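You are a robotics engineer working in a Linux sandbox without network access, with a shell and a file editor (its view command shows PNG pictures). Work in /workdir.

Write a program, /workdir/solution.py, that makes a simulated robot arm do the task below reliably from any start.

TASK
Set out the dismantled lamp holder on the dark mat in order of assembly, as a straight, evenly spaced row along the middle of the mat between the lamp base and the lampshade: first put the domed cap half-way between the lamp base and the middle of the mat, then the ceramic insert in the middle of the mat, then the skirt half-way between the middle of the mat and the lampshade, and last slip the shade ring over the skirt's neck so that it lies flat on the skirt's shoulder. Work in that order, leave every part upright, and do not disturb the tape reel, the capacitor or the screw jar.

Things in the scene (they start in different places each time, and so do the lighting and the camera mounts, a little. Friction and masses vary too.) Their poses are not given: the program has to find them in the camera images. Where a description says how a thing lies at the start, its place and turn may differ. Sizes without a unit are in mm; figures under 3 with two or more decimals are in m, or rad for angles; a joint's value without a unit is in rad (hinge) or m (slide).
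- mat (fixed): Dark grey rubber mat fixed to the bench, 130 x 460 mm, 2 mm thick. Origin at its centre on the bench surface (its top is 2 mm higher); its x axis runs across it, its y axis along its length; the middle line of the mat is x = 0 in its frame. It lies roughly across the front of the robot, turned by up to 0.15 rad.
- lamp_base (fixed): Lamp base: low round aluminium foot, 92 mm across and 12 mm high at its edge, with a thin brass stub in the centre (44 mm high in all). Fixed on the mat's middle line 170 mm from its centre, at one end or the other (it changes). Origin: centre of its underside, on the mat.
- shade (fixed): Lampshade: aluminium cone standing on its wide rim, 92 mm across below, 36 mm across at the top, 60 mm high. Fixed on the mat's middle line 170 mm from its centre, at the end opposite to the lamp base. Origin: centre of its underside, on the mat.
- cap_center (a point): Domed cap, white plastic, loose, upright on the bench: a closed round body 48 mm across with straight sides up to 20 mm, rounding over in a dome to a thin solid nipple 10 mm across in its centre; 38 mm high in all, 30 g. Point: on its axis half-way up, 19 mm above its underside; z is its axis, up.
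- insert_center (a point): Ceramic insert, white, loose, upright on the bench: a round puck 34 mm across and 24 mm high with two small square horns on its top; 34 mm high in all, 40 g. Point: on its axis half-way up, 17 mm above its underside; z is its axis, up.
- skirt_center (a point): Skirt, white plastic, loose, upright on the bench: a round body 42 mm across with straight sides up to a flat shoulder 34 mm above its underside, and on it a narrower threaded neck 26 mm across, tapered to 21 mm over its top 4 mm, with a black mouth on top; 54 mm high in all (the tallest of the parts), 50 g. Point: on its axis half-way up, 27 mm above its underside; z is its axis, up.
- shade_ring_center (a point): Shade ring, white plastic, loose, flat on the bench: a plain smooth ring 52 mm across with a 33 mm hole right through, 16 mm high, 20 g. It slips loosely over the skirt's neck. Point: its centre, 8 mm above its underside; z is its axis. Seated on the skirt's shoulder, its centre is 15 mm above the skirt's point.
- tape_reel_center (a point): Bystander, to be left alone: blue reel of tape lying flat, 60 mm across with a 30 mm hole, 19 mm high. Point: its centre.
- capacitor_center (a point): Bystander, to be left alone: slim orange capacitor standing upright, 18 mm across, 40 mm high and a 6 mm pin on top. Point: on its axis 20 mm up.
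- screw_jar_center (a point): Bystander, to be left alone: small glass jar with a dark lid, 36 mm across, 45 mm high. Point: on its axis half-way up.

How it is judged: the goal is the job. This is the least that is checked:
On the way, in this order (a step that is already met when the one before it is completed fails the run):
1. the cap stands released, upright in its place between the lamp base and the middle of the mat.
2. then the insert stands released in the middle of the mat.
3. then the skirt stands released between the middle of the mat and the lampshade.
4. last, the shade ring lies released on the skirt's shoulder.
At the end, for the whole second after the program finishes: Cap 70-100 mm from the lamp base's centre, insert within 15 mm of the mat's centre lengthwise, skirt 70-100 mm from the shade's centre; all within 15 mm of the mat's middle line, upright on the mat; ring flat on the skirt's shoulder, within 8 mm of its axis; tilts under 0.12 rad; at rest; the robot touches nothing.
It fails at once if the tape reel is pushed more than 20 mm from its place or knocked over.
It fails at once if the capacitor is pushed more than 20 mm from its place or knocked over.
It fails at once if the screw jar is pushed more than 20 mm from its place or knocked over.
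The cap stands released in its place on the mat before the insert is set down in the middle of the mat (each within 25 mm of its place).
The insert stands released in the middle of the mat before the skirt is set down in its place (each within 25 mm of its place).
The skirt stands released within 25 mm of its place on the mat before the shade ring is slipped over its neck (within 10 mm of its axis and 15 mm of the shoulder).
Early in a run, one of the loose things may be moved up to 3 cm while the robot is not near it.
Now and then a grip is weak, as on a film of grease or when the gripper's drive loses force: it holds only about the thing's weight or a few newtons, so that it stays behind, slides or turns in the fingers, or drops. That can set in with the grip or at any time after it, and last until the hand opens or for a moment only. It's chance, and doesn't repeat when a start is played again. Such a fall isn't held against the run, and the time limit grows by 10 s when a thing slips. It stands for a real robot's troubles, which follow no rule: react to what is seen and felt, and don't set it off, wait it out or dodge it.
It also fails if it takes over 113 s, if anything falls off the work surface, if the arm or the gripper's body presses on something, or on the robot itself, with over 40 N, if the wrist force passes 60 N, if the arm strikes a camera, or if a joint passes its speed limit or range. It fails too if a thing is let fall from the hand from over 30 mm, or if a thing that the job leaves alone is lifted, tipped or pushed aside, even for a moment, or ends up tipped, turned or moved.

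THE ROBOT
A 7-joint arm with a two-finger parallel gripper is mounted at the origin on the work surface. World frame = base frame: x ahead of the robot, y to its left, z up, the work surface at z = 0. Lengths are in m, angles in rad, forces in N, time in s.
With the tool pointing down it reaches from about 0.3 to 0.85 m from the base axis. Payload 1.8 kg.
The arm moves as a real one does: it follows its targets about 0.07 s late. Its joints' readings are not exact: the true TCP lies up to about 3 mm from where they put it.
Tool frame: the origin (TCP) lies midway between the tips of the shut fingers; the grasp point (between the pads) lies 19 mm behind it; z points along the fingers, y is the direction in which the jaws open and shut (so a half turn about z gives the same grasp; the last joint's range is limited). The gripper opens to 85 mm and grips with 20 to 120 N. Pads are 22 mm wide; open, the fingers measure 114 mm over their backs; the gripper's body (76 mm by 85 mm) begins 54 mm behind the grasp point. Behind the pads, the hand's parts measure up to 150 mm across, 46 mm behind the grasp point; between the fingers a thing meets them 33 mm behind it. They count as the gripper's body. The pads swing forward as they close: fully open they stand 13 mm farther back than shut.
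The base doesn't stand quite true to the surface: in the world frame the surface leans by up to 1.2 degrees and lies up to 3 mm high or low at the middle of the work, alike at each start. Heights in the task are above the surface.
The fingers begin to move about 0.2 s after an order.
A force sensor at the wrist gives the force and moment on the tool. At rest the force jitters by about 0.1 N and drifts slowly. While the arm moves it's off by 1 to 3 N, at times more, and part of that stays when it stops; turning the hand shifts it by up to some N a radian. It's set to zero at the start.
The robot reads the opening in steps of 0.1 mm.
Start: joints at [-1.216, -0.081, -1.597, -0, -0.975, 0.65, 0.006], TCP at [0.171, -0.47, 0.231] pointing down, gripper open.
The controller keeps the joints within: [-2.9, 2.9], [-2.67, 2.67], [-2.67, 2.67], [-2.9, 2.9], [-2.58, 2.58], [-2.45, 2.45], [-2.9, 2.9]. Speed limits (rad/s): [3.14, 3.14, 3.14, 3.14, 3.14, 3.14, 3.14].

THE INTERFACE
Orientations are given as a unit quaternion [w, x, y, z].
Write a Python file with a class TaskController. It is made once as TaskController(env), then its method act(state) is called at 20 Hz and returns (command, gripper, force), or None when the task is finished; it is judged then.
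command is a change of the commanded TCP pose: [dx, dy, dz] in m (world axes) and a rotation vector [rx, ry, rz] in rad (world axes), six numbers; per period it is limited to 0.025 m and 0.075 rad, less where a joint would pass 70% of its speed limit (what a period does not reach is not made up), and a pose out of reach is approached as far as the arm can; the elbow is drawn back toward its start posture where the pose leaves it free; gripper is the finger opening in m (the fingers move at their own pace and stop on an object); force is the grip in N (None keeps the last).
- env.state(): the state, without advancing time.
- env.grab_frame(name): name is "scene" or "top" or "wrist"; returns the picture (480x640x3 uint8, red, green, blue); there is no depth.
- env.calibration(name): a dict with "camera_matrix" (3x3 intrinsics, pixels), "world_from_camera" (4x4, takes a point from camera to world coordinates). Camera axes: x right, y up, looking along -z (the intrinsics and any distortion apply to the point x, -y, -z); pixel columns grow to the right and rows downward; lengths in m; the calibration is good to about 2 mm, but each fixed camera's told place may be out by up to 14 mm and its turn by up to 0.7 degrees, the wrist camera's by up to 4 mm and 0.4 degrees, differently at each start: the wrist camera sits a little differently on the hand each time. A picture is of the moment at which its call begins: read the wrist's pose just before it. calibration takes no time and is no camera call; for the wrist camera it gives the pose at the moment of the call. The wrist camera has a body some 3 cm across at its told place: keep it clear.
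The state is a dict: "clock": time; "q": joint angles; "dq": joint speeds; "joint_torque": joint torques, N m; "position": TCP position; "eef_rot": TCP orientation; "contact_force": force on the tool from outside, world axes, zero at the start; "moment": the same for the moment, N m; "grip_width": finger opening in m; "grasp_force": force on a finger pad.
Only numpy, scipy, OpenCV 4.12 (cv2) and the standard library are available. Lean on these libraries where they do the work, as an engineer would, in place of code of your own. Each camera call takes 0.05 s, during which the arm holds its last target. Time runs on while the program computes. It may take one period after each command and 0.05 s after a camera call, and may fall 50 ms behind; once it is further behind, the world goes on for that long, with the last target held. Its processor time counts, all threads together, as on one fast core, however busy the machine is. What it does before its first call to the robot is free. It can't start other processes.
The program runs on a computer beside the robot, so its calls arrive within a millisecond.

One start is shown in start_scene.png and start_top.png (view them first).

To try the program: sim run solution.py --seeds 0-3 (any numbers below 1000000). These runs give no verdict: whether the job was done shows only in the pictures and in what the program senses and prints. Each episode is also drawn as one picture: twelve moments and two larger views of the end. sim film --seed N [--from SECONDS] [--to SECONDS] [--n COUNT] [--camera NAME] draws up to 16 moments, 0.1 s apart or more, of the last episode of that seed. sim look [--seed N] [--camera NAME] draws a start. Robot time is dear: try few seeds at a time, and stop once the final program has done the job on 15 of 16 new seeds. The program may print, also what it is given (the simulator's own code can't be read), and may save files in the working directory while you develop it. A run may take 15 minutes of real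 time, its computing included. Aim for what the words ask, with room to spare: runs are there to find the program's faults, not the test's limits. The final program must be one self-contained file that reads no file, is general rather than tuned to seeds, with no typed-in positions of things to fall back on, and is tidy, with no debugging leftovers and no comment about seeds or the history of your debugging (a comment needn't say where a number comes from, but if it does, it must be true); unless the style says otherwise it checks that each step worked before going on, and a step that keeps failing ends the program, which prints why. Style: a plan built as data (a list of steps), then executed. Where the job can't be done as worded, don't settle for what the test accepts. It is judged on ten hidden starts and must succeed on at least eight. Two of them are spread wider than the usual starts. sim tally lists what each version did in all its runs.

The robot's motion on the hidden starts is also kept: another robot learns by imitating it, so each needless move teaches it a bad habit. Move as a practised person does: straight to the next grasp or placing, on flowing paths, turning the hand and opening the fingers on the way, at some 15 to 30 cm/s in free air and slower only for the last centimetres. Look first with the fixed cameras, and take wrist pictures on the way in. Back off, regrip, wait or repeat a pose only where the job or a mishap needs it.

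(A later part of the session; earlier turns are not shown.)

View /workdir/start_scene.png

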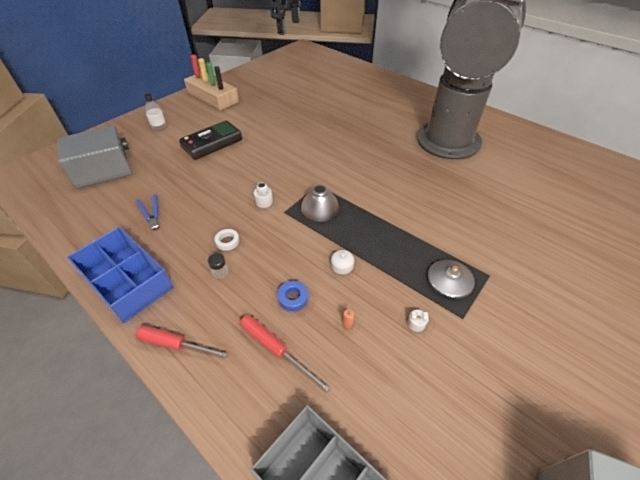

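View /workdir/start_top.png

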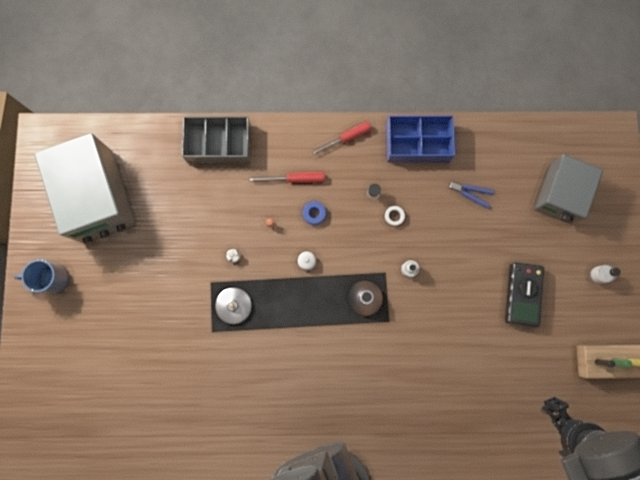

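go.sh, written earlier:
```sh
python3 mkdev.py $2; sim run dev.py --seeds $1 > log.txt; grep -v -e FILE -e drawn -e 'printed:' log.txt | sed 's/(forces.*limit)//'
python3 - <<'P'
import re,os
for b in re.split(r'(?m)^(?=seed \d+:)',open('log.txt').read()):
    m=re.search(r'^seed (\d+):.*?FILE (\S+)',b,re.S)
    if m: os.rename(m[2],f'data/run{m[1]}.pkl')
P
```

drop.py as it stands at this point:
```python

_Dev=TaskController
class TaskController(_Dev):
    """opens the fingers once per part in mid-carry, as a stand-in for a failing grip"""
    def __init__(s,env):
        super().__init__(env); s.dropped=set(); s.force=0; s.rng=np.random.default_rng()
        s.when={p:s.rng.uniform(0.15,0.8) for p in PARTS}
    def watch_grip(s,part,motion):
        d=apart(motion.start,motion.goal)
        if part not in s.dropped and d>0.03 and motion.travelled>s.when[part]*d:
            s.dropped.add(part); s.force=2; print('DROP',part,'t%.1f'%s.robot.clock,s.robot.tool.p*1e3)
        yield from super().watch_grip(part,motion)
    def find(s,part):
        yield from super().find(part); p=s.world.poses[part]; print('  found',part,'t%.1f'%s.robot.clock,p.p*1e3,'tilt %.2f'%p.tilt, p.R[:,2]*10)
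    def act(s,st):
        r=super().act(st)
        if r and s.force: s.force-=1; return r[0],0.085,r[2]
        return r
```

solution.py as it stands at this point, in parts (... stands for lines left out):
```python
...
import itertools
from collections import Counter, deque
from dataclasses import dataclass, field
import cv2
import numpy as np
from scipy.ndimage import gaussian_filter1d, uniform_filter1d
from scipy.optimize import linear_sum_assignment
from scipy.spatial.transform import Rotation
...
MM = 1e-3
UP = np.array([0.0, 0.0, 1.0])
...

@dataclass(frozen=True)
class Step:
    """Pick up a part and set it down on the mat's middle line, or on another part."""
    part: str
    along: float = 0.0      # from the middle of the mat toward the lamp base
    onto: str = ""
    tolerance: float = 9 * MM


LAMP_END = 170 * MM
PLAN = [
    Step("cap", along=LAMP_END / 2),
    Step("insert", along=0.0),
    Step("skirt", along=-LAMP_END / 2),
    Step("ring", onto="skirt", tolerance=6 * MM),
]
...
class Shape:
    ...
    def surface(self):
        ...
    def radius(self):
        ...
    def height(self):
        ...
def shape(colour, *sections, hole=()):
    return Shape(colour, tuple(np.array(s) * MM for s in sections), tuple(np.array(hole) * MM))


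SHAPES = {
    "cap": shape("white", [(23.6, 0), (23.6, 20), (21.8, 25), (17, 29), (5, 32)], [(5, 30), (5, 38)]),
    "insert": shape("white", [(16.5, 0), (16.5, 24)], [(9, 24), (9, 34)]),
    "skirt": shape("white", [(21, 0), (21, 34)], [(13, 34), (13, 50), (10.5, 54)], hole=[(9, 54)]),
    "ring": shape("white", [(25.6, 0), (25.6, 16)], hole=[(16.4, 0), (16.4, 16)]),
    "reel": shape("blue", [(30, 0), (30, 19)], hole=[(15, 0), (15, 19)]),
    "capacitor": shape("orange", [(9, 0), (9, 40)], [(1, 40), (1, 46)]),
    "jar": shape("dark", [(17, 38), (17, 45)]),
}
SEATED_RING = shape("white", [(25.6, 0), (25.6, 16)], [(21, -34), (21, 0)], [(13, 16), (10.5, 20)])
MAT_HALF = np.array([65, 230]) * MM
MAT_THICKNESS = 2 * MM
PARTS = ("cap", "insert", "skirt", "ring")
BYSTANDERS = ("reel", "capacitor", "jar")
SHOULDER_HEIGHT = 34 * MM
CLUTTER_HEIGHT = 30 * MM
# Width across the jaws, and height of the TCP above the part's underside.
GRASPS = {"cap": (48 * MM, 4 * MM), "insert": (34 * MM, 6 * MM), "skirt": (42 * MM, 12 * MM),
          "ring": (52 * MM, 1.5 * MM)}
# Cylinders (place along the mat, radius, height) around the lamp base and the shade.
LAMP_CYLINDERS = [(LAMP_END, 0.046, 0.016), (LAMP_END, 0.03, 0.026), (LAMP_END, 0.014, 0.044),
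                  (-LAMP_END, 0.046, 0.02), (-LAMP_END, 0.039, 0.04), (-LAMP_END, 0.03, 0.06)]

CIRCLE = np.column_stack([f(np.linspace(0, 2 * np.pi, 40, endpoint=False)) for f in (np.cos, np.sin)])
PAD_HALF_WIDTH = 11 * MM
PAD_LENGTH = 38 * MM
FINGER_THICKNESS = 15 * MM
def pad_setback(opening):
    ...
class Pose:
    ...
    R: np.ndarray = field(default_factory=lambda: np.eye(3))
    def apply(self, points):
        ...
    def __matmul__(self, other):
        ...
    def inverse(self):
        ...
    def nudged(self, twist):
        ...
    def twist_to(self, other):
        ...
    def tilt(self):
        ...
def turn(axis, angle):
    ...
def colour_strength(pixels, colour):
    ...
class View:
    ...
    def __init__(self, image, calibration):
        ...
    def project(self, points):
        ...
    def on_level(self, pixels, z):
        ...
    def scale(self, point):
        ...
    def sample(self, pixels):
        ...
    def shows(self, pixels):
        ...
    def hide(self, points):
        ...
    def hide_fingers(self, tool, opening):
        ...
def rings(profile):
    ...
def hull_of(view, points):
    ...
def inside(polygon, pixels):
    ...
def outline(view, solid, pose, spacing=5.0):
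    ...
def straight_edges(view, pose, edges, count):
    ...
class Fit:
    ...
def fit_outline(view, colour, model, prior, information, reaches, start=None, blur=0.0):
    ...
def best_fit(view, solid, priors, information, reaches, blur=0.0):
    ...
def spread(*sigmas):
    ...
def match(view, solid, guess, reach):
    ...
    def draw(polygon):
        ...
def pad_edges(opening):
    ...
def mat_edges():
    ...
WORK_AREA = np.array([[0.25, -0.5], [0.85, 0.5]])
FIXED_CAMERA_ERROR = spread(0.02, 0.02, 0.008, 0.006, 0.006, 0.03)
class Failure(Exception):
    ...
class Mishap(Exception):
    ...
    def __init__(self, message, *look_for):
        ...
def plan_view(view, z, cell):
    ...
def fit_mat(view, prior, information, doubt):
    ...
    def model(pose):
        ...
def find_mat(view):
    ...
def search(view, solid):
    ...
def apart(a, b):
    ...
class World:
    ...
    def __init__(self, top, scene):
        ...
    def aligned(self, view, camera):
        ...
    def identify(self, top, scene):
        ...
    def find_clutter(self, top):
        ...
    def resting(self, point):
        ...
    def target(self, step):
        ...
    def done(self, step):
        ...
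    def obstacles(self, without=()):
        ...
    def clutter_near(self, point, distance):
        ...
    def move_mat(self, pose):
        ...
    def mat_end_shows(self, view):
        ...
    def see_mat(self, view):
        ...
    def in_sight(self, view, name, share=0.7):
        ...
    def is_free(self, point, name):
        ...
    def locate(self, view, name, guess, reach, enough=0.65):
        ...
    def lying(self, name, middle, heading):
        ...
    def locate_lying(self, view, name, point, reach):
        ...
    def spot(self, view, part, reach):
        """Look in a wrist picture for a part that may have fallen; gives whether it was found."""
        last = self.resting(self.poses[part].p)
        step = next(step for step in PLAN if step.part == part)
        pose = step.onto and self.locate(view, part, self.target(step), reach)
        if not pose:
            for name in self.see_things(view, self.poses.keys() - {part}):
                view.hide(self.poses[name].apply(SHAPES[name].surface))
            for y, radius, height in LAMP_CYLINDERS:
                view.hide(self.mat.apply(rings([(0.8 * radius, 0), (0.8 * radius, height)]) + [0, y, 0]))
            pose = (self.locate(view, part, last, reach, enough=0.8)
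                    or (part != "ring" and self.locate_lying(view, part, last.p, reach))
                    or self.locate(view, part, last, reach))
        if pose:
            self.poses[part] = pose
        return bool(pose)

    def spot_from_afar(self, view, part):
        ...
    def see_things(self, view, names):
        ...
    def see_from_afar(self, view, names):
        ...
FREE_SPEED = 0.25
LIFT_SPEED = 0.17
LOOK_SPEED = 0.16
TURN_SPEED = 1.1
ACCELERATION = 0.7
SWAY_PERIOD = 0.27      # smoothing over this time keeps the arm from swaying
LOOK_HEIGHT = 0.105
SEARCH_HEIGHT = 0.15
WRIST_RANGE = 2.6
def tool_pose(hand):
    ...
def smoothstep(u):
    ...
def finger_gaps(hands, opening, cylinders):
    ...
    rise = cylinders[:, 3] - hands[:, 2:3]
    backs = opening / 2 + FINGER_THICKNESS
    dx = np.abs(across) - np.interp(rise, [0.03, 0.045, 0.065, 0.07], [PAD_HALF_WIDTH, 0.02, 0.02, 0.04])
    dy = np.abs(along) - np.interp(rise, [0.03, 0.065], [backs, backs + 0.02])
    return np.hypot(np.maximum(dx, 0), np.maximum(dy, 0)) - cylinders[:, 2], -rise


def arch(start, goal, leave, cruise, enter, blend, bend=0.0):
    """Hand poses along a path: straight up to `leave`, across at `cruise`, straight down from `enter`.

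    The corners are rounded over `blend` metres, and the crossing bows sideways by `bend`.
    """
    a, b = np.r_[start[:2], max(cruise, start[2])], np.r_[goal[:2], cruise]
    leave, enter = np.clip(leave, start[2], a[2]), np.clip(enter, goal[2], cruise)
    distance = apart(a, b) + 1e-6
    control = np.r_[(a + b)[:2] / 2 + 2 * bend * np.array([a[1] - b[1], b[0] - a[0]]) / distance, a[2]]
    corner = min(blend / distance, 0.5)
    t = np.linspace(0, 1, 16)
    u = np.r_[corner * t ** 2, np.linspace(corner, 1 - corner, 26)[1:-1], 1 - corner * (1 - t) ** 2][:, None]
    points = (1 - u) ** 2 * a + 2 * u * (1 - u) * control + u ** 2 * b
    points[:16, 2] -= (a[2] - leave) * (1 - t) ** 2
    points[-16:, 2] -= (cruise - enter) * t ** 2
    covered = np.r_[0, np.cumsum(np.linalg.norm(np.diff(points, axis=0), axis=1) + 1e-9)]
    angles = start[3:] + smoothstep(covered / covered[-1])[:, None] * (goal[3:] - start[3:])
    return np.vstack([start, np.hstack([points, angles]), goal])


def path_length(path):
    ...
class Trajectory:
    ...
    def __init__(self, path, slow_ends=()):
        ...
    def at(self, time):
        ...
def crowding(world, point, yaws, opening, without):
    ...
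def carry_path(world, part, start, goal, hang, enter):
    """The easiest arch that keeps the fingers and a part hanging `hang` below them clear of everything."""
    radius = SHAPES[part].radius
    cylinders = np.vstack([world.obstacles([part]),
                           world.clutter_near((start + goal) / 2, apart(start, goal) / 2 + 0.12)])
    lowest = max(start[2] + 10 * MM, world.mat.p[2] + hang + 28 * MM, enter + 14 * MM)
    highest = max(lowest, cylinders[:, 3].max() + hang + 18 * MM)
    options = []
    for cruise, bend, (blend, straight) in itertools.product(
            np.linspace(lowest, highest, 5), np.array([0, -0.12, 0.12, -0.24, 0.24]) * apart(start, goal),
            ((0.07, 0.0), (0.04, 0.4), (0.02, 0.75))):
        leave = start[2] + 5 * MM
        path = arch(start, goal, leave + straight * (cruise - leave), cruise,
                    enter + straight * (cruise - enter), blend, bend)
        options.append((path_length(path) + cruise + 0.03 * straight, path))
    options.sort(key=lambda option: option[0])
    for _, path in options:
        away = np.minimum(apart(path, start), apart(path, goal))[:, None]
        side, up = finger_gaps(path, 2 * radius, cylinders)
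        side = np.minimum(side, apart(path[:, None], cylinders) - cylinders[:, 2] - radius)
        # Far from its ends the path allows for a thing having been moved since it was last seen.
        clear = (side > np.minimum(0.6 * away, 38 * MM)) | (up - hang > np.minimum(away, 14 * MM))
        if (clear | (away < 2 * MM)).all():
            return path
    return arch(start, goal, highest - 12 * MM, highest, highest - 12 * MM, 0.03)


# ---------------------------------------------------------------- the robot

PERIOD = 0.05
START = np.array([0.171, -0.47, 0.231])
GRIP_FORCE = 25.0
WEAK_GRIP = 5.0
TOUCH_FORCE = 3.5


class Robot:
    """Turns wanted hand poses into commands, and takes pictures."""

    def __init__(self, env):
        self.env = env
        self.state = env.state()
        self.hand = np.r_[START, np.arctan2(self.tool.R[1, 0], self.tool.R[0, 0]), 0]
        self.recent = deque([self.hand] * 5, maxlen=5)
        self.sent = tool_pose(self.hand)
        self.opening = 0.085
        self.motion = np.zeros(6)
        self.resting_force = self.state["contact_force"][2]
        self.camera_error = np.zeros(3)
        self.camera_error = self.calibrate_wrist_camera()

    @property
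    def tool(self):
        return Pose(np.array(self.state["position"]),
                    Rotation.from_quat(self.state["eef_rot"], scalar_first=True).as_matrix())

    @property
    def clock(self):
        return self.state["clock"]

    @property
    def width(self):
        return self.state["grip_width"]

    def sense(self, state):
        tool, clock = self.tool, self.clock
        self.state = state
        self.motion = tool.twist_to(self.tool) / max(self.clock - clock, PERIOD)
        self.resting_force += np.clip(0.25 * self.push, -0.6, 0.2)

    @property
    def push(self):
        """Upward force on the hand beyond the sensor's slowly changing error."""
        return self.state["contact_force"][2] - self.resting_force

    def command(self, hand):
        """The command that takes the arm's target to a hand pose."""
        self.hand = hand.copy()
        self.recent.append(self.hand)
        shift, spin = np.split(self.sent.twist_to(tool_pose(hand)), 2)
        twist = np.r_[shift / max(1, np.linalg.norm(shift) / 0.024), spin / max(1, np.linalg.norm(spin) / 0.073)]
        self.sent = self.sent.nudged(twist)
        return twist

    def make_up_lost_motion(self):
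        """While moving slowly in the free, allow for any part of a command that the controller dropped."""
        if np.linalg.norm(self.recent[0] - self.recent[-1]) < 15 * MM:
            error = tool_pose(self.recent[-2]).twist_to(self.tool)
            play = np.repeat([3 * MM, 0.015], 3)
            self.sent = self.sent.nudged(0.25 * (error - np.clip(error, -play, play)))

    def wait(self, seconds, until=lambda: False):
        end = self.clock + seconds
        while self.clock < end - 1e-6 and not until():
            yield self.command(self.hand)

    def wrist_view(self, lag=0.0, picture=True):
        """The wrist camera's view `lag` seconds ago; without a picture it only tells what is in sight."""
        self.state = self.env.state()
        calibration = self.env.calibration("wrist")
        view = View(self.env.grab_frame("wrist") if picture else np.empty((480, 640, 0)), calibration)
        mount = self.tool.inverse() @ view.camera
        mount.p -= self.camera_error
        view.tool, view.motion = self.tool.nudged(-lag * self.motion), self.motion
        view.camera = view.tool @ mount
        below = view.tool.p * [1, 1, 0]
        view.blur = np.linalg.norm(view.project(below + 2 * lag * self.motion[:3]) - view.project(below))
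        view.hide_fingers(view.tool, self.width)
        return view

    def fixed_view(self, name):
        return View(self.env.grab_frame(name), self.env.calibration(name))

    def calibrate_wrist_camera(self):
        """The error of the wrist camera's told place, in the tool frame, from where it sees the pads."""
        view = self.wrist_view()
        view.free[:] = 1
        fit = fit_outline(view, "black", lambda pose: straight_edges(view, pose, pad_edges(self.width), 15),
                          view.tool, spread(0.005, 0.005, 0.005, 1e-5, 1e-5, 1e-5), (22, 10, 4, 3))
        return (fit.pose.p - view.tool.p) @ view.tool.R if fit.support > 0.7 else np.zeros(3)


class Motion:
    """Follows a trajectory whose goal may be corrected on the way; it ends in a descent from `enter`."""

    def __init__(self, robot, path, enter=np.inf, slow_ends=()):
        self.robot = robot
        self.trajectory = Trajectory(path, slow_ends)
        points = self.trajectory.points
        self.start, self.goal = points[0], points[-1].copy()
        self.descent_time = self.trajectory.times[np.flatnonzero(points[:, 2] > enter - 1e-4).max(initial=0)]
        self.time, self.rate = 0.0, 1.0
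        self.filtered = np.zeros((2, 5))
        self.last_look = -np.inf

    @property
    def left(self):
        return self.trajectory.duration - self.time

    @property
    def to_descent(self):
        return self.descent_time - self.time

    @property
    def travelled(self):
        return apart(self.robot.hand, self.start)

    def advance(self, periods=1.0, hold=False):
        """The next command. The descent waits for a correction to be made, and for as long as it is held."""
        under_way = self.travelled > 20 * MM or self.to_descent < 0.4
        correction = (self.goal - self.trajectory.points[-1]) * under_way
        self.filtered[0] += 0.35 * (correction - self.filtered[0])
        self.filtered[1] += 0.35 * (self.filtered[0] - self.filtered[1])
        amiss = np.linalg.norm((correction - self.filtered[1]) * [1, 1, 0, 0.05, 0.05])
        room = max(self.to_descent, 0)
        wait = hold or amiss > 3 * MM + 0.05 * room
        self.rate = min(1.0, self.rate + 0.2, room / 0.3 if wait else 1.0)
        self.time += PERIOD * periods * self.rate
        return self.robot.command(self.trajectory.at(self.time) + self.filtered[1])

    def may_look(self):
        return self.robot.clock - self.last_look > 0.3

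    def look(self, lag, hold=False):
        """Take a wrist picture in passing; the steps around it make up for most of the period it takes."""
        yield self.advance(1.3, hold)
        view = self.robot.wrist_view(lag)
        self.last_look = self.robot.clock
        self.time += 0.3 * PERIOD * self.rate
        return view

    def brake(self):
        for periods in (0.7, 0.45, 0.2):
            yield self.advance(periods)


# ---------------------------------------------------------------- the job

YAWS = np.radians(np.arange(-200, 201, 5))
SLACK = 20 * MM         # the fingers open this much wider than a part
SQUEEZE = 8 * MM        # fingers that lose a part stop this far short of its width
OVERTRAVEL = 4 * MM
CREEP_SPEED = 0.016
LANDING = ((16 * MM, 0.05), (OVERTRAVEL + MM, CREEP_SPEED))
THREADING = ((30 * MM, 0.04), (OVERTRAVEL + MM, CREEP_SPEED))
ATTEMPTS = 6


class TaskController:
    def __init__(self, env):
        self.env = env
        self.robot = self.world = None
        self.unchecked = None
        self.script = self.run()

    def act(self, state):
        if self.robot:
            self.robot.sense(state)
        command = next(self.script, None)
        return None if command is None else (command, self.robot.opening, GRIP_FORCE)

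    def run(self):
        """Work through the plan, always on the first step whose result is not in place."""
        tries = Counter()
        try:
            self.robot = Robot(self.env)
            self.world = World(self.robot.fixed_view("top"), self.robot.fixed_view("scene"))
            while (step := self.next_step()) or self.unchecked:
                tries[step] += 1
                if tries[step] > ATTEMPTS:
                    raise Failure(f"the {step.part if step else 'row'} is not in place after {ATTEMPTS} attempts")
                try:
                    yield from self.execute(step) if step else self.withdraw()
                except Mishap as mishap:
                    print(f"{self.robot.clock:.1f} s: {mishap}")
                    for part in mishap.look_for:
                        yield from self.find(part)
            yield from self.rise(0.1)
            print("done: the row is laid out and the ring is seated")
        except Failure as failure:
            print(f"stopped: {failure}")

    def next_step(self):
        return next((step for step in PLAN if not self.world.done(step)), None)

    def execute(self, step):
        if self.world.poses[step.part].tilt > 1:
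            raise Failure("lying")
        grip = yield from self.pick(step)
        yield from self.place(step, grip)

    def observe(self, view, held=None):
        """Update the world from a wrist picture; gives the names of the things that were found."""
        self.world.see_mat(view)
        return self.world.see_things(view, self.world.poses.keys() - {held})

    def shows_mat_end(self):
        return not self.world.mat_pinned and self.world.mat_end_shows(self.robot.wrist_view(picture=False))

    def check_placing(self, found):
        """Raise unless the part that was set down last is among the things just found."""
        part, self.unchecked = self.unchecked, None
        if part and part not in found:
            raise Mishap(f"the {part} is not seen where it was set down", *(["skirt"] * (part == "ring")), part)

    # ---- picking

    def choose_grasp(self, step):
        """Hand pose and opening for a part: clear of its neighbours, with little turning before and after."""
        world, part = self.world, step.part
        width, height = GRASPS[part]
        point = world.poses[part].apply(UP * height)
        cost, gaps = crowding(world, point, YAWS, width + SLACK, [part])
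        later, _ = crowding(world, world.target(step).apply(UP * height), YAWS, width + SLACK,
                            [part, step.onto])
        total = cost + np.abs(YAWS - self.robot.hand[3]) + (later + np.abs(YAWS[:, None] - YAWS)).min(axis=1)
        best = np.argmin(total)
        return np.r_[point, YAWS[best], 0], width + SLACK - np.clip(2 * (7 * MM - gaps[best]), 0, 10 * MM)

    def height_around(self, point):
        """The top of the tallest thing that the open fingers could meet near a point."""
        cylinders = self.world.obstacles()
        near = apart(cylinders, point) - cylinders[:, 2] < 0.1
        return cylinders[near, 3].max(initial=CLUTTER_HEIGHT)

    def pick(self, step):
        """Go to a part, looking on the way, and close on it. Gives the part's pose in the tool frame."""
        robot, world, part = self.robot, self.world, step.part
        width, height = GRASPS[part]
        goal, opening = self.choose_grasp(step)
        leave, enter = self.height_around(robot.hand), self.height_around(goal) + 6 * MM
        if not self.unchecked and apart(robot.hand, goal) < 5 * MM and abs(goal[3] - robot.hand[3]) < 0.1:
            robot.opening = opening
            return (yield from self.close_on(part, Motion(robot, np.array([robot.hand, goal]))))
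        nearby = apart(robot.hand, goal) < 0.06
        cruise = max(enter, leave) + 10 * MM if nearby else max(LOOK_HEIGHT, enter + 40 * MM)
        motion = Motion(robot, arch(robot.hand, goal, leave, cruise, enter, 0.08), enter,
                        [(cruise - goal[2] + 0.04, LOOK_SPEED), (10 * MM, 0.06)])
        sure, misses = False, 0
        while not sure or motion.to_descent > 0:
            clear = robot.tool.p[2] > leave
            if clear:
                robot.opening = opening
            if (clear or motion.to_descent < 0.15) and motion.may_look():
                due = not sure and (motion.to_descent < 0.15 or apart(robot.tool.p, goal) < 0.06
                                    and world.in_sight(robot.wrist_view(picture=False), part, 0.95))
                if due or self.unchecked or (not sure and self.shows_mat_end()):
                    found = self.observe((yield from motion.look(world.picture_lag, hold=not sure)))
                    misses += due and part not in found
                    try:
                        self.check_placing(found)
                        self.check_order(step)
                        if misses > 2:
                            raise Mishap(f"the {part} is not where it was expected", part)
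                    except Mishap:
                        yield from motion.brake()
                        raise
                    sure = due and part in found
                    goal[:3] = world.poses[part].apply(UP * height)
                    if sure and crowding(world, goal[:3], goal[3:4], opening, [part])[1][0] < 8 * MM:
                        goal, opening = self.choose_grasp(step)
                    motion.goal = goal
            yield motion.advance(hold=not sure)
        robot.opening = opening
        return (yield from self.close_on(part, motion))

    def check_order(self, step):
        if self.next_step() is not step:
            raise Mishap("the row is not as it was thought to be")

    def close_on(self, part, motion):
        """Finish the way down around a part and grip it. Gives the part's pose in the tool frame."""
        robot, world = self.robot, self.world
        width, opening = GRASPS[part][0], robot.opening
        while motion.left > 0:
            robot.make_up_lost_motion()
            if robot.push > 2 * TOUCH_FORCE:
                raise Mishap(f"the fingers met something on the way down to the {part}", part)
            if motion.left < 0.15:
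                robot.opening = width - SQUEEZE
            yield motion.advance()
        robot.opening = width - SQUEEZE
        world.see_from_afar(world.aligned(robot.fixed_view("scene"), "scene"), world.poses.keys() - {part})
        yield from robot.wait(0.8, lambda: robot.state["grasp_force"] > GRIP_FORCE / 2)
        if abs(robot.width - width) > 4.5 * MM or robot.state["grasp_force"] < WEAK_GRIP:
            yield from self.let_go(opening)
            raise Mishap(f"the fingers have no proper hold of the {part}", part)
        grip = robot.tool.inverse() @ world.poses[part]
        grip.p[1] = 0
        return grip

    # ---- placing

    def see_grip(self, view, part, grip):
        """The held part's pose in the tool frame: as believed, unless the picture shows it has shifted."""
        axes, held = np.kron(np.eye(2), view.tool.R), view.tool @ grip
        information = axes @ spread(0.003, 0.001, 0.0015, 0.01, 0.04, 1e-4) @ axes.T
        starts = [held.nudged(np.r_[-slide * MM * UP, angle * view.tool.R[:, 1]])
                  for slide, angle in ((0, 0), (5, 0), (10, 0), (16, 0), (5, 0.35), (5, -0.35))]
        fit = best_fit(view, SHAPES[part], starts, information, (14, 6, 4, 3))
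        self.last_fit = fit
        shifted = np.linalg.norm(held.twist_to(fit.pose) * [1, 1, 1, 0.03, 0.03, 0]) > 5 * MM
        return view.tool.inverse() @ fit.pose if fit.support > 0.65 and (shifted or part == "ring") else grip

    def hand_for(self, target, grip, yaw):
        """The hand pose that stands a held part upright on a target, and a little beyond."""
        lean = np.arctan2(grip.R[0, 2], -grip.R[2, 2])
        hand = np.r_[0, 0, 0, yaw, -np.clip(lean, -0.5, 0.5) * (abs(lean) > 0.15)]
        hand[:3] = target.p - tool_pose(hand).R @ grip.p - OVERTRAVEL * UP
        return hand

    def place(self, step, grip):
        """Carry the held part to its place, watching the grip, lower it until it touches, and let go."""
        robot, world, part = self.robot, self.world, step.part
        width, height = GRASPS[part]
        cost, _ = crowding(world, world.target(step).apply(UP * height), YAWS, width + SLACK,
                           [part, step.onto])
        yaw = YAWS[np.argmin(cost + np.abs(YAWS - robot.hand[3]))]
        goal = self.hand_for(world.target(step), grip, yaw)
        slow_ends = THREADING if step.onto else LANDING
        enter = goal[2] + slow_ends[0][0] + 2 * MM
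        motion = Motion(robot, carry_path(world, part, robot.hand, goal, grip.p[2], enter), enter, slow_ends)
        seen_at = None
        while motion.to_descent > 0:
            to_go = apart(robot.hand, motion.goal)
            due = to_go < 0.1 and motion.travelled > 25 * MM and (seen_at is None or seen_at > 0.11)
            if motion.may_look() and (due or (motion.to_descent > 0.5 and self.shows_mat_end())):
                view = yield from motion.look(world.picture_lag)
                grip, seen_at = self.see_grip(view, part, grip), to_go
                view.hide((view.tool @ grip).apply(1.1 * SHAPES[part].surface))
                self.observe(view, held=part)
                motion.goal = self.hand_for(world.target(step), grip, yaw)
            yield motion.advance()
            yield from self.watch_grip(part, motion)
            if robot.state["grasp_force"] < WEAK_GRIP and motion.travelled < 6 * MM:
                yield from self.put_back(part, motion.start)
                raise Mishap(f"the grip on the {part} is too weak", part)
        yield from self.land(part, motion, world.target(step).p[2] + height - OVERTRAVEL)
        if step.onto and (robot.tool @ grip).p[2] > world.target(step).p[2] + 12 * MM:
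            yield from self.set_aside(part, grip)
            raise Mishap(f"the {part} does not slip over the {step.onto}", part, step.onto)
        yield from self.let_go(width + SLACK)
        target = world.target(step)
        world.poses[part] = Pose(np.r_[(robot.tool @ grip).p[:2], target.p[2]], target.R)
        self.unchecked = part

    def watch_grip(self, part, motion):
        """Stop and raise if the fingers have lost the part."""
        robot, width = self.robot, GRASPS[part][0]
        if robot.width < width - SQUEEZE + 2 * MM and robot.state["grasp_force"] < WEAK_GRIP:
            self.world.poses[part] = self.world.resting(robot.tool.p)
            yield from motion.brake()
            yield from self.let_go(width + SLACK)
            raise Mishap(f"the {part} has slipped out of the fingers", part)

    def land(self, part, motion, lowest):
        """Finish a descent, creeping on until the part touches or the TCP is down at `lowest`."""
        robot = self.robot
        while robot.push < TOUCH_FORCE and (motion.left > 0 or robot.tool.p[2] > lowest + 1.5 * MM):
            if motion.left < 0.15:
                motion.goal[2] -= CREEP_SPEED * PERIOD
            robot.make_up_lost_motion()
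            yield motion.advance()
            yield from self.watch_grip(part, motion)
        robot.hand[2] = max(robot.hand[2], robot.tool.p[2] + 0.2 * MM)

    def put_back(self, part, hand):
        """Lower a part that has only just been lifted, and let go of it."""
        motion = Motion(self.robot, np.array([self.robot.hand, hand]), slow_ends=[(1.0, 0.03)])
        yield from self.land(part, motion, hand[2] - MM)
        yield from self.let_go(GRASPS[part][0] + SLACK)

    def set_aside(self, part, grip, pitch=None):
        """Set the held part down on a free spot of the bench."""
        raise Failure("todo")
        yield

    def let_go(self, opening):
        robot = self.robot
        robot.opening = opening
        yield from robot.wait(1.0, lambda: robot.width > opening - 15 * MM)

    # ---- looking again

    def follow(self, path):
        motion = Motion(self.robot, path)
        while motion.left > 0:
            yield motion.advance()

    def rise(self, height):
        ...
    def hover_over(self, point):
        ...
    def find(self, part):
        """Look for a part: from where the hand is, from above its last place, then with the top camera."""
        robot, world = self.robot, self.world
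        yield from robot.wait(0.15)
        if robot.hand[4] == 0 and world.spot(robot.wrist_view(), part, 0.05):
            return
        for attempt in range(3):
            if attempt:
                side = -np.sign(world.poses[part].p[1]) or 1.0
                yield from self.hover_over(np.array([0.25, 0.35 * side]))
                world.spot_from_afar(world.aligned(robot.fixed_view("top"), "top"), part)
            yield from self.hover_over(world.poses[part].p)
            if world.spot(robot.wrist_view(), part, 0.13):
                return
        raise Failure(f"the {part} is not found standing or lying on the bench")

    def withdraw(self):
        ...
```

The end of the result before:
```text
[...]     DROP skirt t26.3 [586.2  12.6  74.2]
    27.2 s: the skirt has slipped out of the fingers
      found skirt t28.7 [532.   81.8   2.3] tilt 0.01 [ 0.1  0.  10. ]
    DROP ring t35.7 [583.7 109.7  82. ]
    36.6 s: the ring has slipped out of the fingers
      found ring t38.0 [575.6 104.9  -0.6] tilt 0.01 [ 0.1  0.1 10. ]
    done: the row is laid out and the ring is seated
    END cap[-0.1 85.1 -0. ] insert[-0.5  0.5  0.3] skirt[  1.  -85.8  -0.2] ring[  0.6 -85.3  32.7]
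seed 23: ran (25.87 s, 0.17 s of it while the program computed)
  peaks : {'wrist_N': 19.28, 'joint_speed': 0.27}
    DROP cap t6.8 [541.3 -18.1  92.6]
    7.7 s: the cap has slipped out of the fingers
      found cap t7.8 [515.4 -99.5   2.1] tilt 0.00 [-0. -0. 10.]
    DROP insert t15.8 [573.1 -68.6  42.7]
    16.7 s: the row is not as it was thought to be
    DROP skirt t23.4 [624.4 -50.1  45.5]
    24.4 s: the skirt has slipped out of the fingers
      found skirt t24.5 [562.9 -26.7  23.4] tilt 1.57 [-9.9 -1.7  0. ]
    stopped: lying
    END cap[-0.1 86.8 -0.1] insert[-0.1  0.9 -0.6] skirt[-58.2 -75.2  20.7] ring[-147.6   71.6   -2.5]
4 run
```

```bash
cd /workdir; sim film --seed 23 --from 23.3 --to 25.8 --n 8 --camera wrist
```

```text
picture: /workdir/pics/part_0_23.png
```

View /workdir/pics/part_0_23.png

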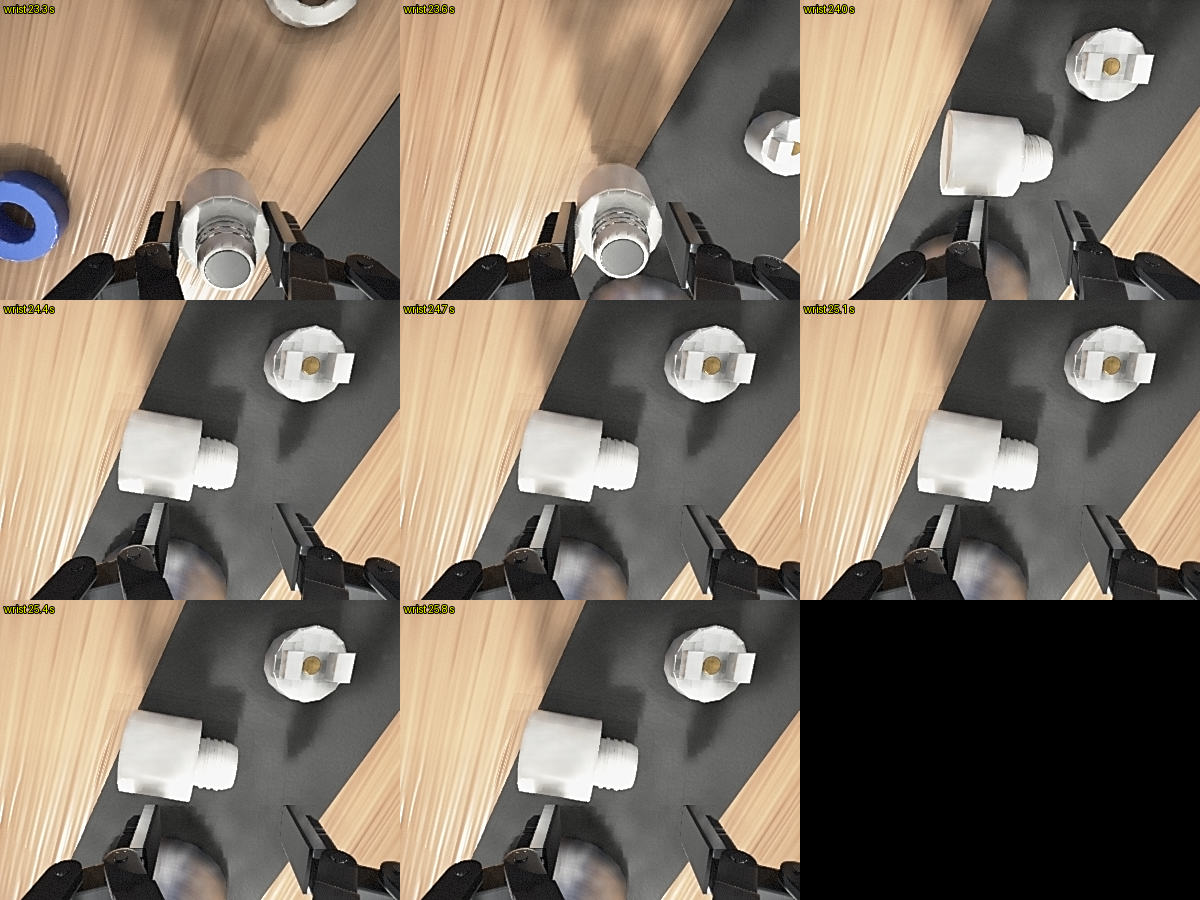

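```bash
cd /workdir; python3 - <<'E'
exec(open('ed.py').read())
rep('tolerance: float = 9 * MM','tolerance: float = 7 * MM')
rep('''# Cylinders (place''','''# Where along its axis a part that has fallen over is gripped.
SIDE_GRASPS = {"cap": 15 * MM, "insert": 17 * MM, "skirt": 22 * MM}
# Cylinders (place''')
rep('''def arch(start''','''def hand_gap(world, hand, opening, without):
    """The gap that a hand, leaning or not, leaves to other things; negative if the arm cannot take that pose."""
    y = opening / 2 / MM
    balls = np.array([(0, 0, -140, 50), (0, 0, -200, 50), (81, -12, -143, 28)]     # body, wrist, camera
                     + [(i * 20, j * 22, -92, 30) for i in (-1, 1) for j in (-1, 1)]
                     + [(0, j * (y + out), z, r) for j in (-1, 1)
                        for out, z, r in ((4, -10, 11), (5, -30, 12), (12, -60, 22))]) * MM
    tool = tool_pose(hand)
    reach = np.linalg.norm(tool.apply([0, 0, -0.35])[:2])
    if not 0.3 < reach < 0.8 or abs(np.arctan2(hand[1], hand[0]) - hand[3]) > WRIST_RANGE - abs(hand[4]) / 2:
        return -1.0
    centres = tool.apply(balls[:, :3])[:, None]
    cylinders = np.vstack([world.obstacles(without), world.clutter_near(hand, 0.25)])
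    gaps = np.hypot(np.maximum(apart(centres, cylinders) - cylinders[:, 2], 0),
                    np.maximum(centres[..., 2] - cylinders[:, 3], 0))
    return (gaps - balls[:, 3:]).min()


def free_spot(world, part, hand, pitches):
    """A nearby point of the bench and a yaw with room for a part, and for the hand at each pitch."""
    xs, ys = np.arange(0.3, 0.7, 0.03), np.arange(-0.39, 0.4, 0.03)
    points = np.array([(x, y, 0) for x in xs for y in ys])
    cylinders = np.vstack([world.obstacles([part]), world.clutter_near(hand, 1.0)])
    roomy = (apart(points[:, None], cylinders) - cylinders[:, 2]).min(axis=1) > 0.07
    off_mat = (np.abs(world.mat.inverse().apply(points)[:, :2]) > MAT_HALF + 0.04).any(axis=1)
    options = sorted(itertools.product(points[roomy & off_mat], YAWS[::4]),
                     key=lambda o: apart(o[0], hand) + 0.1 * abs(o[1] - hand[3]))
    for point, yaw in options:
        if all(hand_gap(world, np.r_[point + 8 * MM * UP, yaw, pitch], 0.07, [part]) > 0.02 for pitch in pitches):
            return world.resting(point).p, yaw
    raise Failure(f"there is no room to set the {part} down")


def arch(start''')
between('    def brake(self):','# ---------------------------------------------------------------- the job','''    def brake(self):
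        """Come to a stop, and go no lower than the hand is now."""
        floor = self.robot.tool.p[2]
        for periods in (0.7, 0.45, 0.2):
            self.time += PERIOD * periods * self.rate
            hand = self.trajectory.at(self.time) + self.filtered[1]
            hand[2] = max(hand[2], floor)
            yield self.robot.command(hand)


''')
between('    def set_aside(','    def let_go(','''    def let_go_placeholder''')
rep('    def let_go_placeholder','')
rep('''    # ---- looking again

''','''    # ---- after a mishap

    def detour(self, goal, slow_ends):
        """A motion that stays well above everything between two vertical stretches."""
        return Motion(self.robot, arch(self.robot.hand, goal, 0.11, SEARCH_HEIGHT, 0.11, 0.06), 0.11, slow_ends)

    def set_aside(self, part, grip, pitch, next_pitch):
        """Set the held part down, the hand at `pitch`, where there is room to take it again at `next_pitch`."""
        robot, world = self.robot, self.world
        point, yaw = free_spot(world, part, robot.hand, (pitch, next_pitch))
        goal = np.r_[point, yaw, pitch]
        goal[2] += point[2] - (tool_pose(goal) @ grip).apply(SHAPES[part].surface)[:, 2].min() - OVERTRAVEL
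        motion = self.detour(goal, LANDING)
        while motion.left > 1.2:
            yield motion.advance()
            yield from self.watch_grip(part, motion)
        yield from self.land(part, motion, goal[2])
        world.poses[part] = robot.tool @ grip
        yield from self.let_go(GRASPS[part][0] + SLACK)
        yield from self.rise(0.08)

    def stand_up(self, part):
        """Take a fallen part with the hand leaning, and swing the hand over to stand the part up.

        Where there is no room to lean, the part is first moved, lying, to where there is.
        """
        robot, world, pose = self.robot, self.world, self.world.poses[part]
        heading = np.arctan2(pose.R[1, 2], pose.R[0, 2])
        options = []
        for half_turns, lean, slack in itertools.product(range(-2, 3), (np.pi / 4, 0), (SLACK, SLACK / 2)):
            side, opening = (-1) ** half_turns, GRASPS[part][0] + slack
            hand = np.r_[pose.apply(UP * SIDE_GRASPS[part]), heading + half_turns * np.pi, side * lean]
            hand[:3] += 7 * MM * tool_pose(hand).R[:, 2]
            if hand_gap(world, hand, opening, [part]) > (6 * MM if lean else 0):
                options.append((abs(hand[3] - robot.hand[3]) - 10 * lean - 100 * slack, hand, opening, side))
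        if not options:
            raise Failure(f"the {part} has fallen over where the fingers cannot get at it")
        _, hand, robot.opening, side = min(options, key=lambda option: option[0])
        grip = yield from self.close_on(part, self.detour(hand, [(25 * MM, 0.05)]))
        pitches = (-side * np.pi / 4, 0) if hand[4] else (0, side * np.pi / 4)
        yield from self.set_aside(part, grip, *pitches)
        yield from self.find(part)

''')
between('''        if self.world.poses[step.part].tilt > 1:''','    def observe','''        if self.world.poses[step.part].tilt > 1:
            yield from self.stand_up(step.part)
        else:
            grip = yield from self.pick(step)
            yield from self.place(step, grip)

''')
rep('self.set_aside(part, grip)\n','self.set_aside(part, grip, 0, 0)\n')
between('    def watch_grip(','    def land(','''    def watch_grip(self, part, motion):
        """Stop and raise if the fingers have lost the part."""
        robot, width = self.robot, GRASPS[part][0]
        if robot.width < width - SQUEEZE + 2.5 * MM and robot.state["grasp_force"] < WEAK_GRIP:
            self.world.poses[part] = self.world.resting(robot.tool.p)
            robot.opening = width + SLACK
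            yield from motion.brake()
            yield from self.let_go(width + SLACK)
            raise Mishap(f"the {part} has slipped out of the fingers", part)

''')
rep('''                raise Mishap(f"the grip on the {part} is too weak", part)
''','''                raise Mishap(f"the grip on the {part} is too weak", part)
            if robot.push > 3 * TOUCH_FORCE and robot.hand[2] > motion.start[2] + 15 * MM:
                yield from motion.brake()
                yield from self.set_aside(part, grip, 0, 0)
                raise Mishap(f"the {part} met something on its way", part)
''')
rep('''                raise Mishap(f"the fingers met something on the way down to the {part}", part)
''','''                robot.hand[2], robot.opening = robot.tool.p[2], opening
                yield from self.rise(0.08)
                raise Mishap(f"the fingers met something on the way down to the {part}", part)
''')
rep('''        yield from robot.wait(0.15)
        if robot.hand[4] == 0 and world.spot(robot.wrist_view(), part, 0.05):
            return
''','''        if abs(robot.hand[4]) < 0.1 and (yield from self.spot(part, 0.05)):
            return
''')
rep('''            if world.spot(robot.wrist_view(), part, 0.13):
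                return
        raise Failure(f"the {part} is not found standing or lying on the bench")
''','''            if (yield from self.spot(part, 0.13)):
                return
        raise Failure(f"the {part} is not found standing or lying on the bench")

    def spot(self, part, reach):
        """Whether the wrist camera shows a part at rest; one that lies on its side may still be rolling."""
        for _ in range(5):
            before = self.world.poses[part]
            yield from self.robot.wait(0.15)
            if not self.world.spot(self.robot.wrist_view(), part, reach):
                return False
            if self.world.poses[part].tilt < 1 or apart(self.world.poses[part].p, before.p) < 2 * MM:
                return True
        return False
''')
rep('''        last = self.resting(self.poses[part].p)''','''        last = self.resting(self.poses[part].apply(UP * SHAPES[part].height / 2))''')
rep('ATTEMPTS = 6','ATTEMPTS = 7')
save()
E
cat > drop.py <<'E'

_Dev=TaskController
class TaskController(_Dev):
    """opens the fingers once per part in mid-carry, as a stand-in for a failing grip"""
    def __init__(s,env):
        super().__init__(env); s.dropped=set(); s.force=0; s.rng=np.random.default_rng(); s.fake=False
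        s.when={p:s.rng.uniform(0.15,0.95) for p in PARTS}
    def watch_grip(s,part,motion):
        d=apart(motion.start,motion.goal)
        if part not in s.dropped and d>0.03 and motion.travelled>s.when[part]*d:
            s.dropped.add(part); s.force=2; s.fake=True; print('DROP',part,'t%.1f'%s.robot.clock,s.robot.tool.p*1e3)
        if s.fake and s.robot.state['grasp_force']==0:
            s.fake+=1
            if s.fake>3: s.robot.state=dict(s.robot.state,grip_width=0.02); s.fake=False
        yield from super().watch_grip(part,motion)
    def find(s,part):
        yield from super().find(part); p=s.world.poses[part]; print('  found',part,'t%.1f'%s.robot.clock,p.p*1e3,'tilt %.2f'%p.tilt, p.R[:,2]*10)
    def act(s,st):
        r=super().act(st)
        if r and s.force: s.force-=1; return r[0],0.085,r[2]
        return r
E
cat > lay.py <<'E'

_Dev=TaskController
class TaskController(_Dev):
    """lays the parts on their sides first, with a random heading"""
    def __init__(s,env):
        super().__init__(env); s.laid={'ring'}; s.rng=np.random.default_rng()
        s.laid.add(s.rng.choice(['cap','insert','skirt']))
    def execute(s,step):
        part=step.part
        if part in s.laid: yield from super().execute(step); return
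        s.laid.add(part); r,w=s.robot,s.world
        yield from s.hover_over(w.poses[part].p); yield from s.spot(part,0.06)
        opts=[]
        for yaw in YAWS[::2]:
            for side in (1,-1):
                h=np.r_[w.poses[part].apply(UP*SIDE_GRASPS[part]),yaw,-side*np.pi/4]; h[:3]+=7*MM*tool_pose(h).R[:,2]
                if hand_gap(w,h,GRASPS[part][0]+SLACK,[part])>0.01: opts.append((h,side))
        if not opts: print('cannot lay',part); return
        h,side=opts[s.rng.integers(len(opts))]; r.opening=GRASPS[part][0]+SLACK
        grip=yield from s.close_on(part,s.detour(h,[(0.025,0.05)]))
        yield from s.set_aside(part,grip,side*np.pi/4,0); p=w.poses[part]; print('LAID',part,'t%.1f'%r.clock,p.p*1e3,p.R[:,2]*10)
        yield from s.find(part)
    def find(s,part):
        yield from super().find(part); p=s.world.poses[part]; print('  found',part,'t%.1f'%s.robot.clock,p.p*1e3,'tilt %.2f'%p.tilt, p.R[:,2]*10)
E
bash go.sh 24-26 lay.py
```

```text
seed 24: ran (66.13 s, 0.17 s of it while the program computed)
  peaks : {'wrist_N': 23.86, 'joint_speed': 0.7}
    LAID cap t10.7 [ 529.3 -181.7   27.2] [ 9.4  3.4 -0. ]
      found cap t12.5 [ 529.1 -179.6   23.5] tilt 1.57 [ 9.5  3.2 -0. ]
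      found cap t21.1 [ 560.7 -180.9    0.5] tilt 0.00 [ 0.  0. 10.]
    LAID insert t35.9 [559.4 -22.4  20. ] [ 7.7 -6.4 -0. ]
      found insert t37.5 [558.8 -22.5  16.8] tilt 1.57 [ 7.7 -6.3  0. ]
      found insert t46.3 [563.3 -22.5   0.1] tilt 0.00 [ 0.  0. 10.]
    46.6 s: the cap is not seen where it was set down
      found cap t48.5 [419.4 142.7   2.3] tilt 0.00 [ 0.  0. 10.]
    done: the row is laid out and the ring is seated
    END cap[-0.8 87.2  0.2] insert[ 1.1 -1.3 -0.1] skirt[ -0.5 -85.6   0.3] ring[ -0.  -85.4  33.7]
seed 25: ran (63.84 s, 0.24 s of it while the program computed)
  peaks : {'wrist_N': 17.0, 'joint_speed': 0.55}
    LAID cap t10.7 [ 634.9 -170.1   27.3] [-5.  -8.7 -0. ]
      found cap t12.3 [ 636.4 -171.2   23.7] tilt 1.57 [-5.1 -8.6  0. ]
      found cap t21.1 [ 634.6 -112.7    0.2] tilt 0.00 [ 0.  0. 10.]
    LAID insert t34.5 [ 564.  -139.6   20. ] [ 5.  -8.7 -0. ]
      found insert t36.1 [ 564.1 -139.2   16.6] tilt 1.57 [ 4.8 -8.8 -0. ]
      found insert t44.9 [ 568.5 -143.7    0. ] tilt 0.00 [ 0. -0. 10.]
    done: the row is laid out and the ring is seated
    END cap[-2.3 86.7 -0.3] insert[-2.4  3.4  0.9] skirt[ -0.5 -83.9  -0.1] ring[ -1.3 -83.4  33.1]
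seed 26: ran (64.74 s, 0.19 s of it while the program computed)
  peaks : {'wrist_N': 20.73, 'joint_speed': 0.7}
    LAID cap t11.5 [ 532.1 -214.8   26.8] [ 7.7  6.4 -0. ]
      found cap t13.1 [ 532.  -214.5   23.4] tilt 1.57 [ 7.6  6.5 -0. ]
      found cap t21.7 [ 530.6 -214.4    0.3] tilt 0.00 [ 0. -0. 10.]
    LAID skirt t41.3 [555.5 189.3  24.2] [ 7.7 -6.4 -0.1]
      found skirt t42.9 [555.9 190.2  19.7] tilt 1.57 [ 7.7 -6.4  0. ]
      found skirt t51.6 [590.3 157.5  -1.7] tilt 0.00 [ 0.  0. 10.]
    done: the row is laid out and the ring is seated
    END cap[-2.8 87.5 -1.2] insert[-0.7  2.5 -0.2] skirt[ -0.8 -85.7   0.1] ring[ -0.9 -86.4  33.7]
3 run
```

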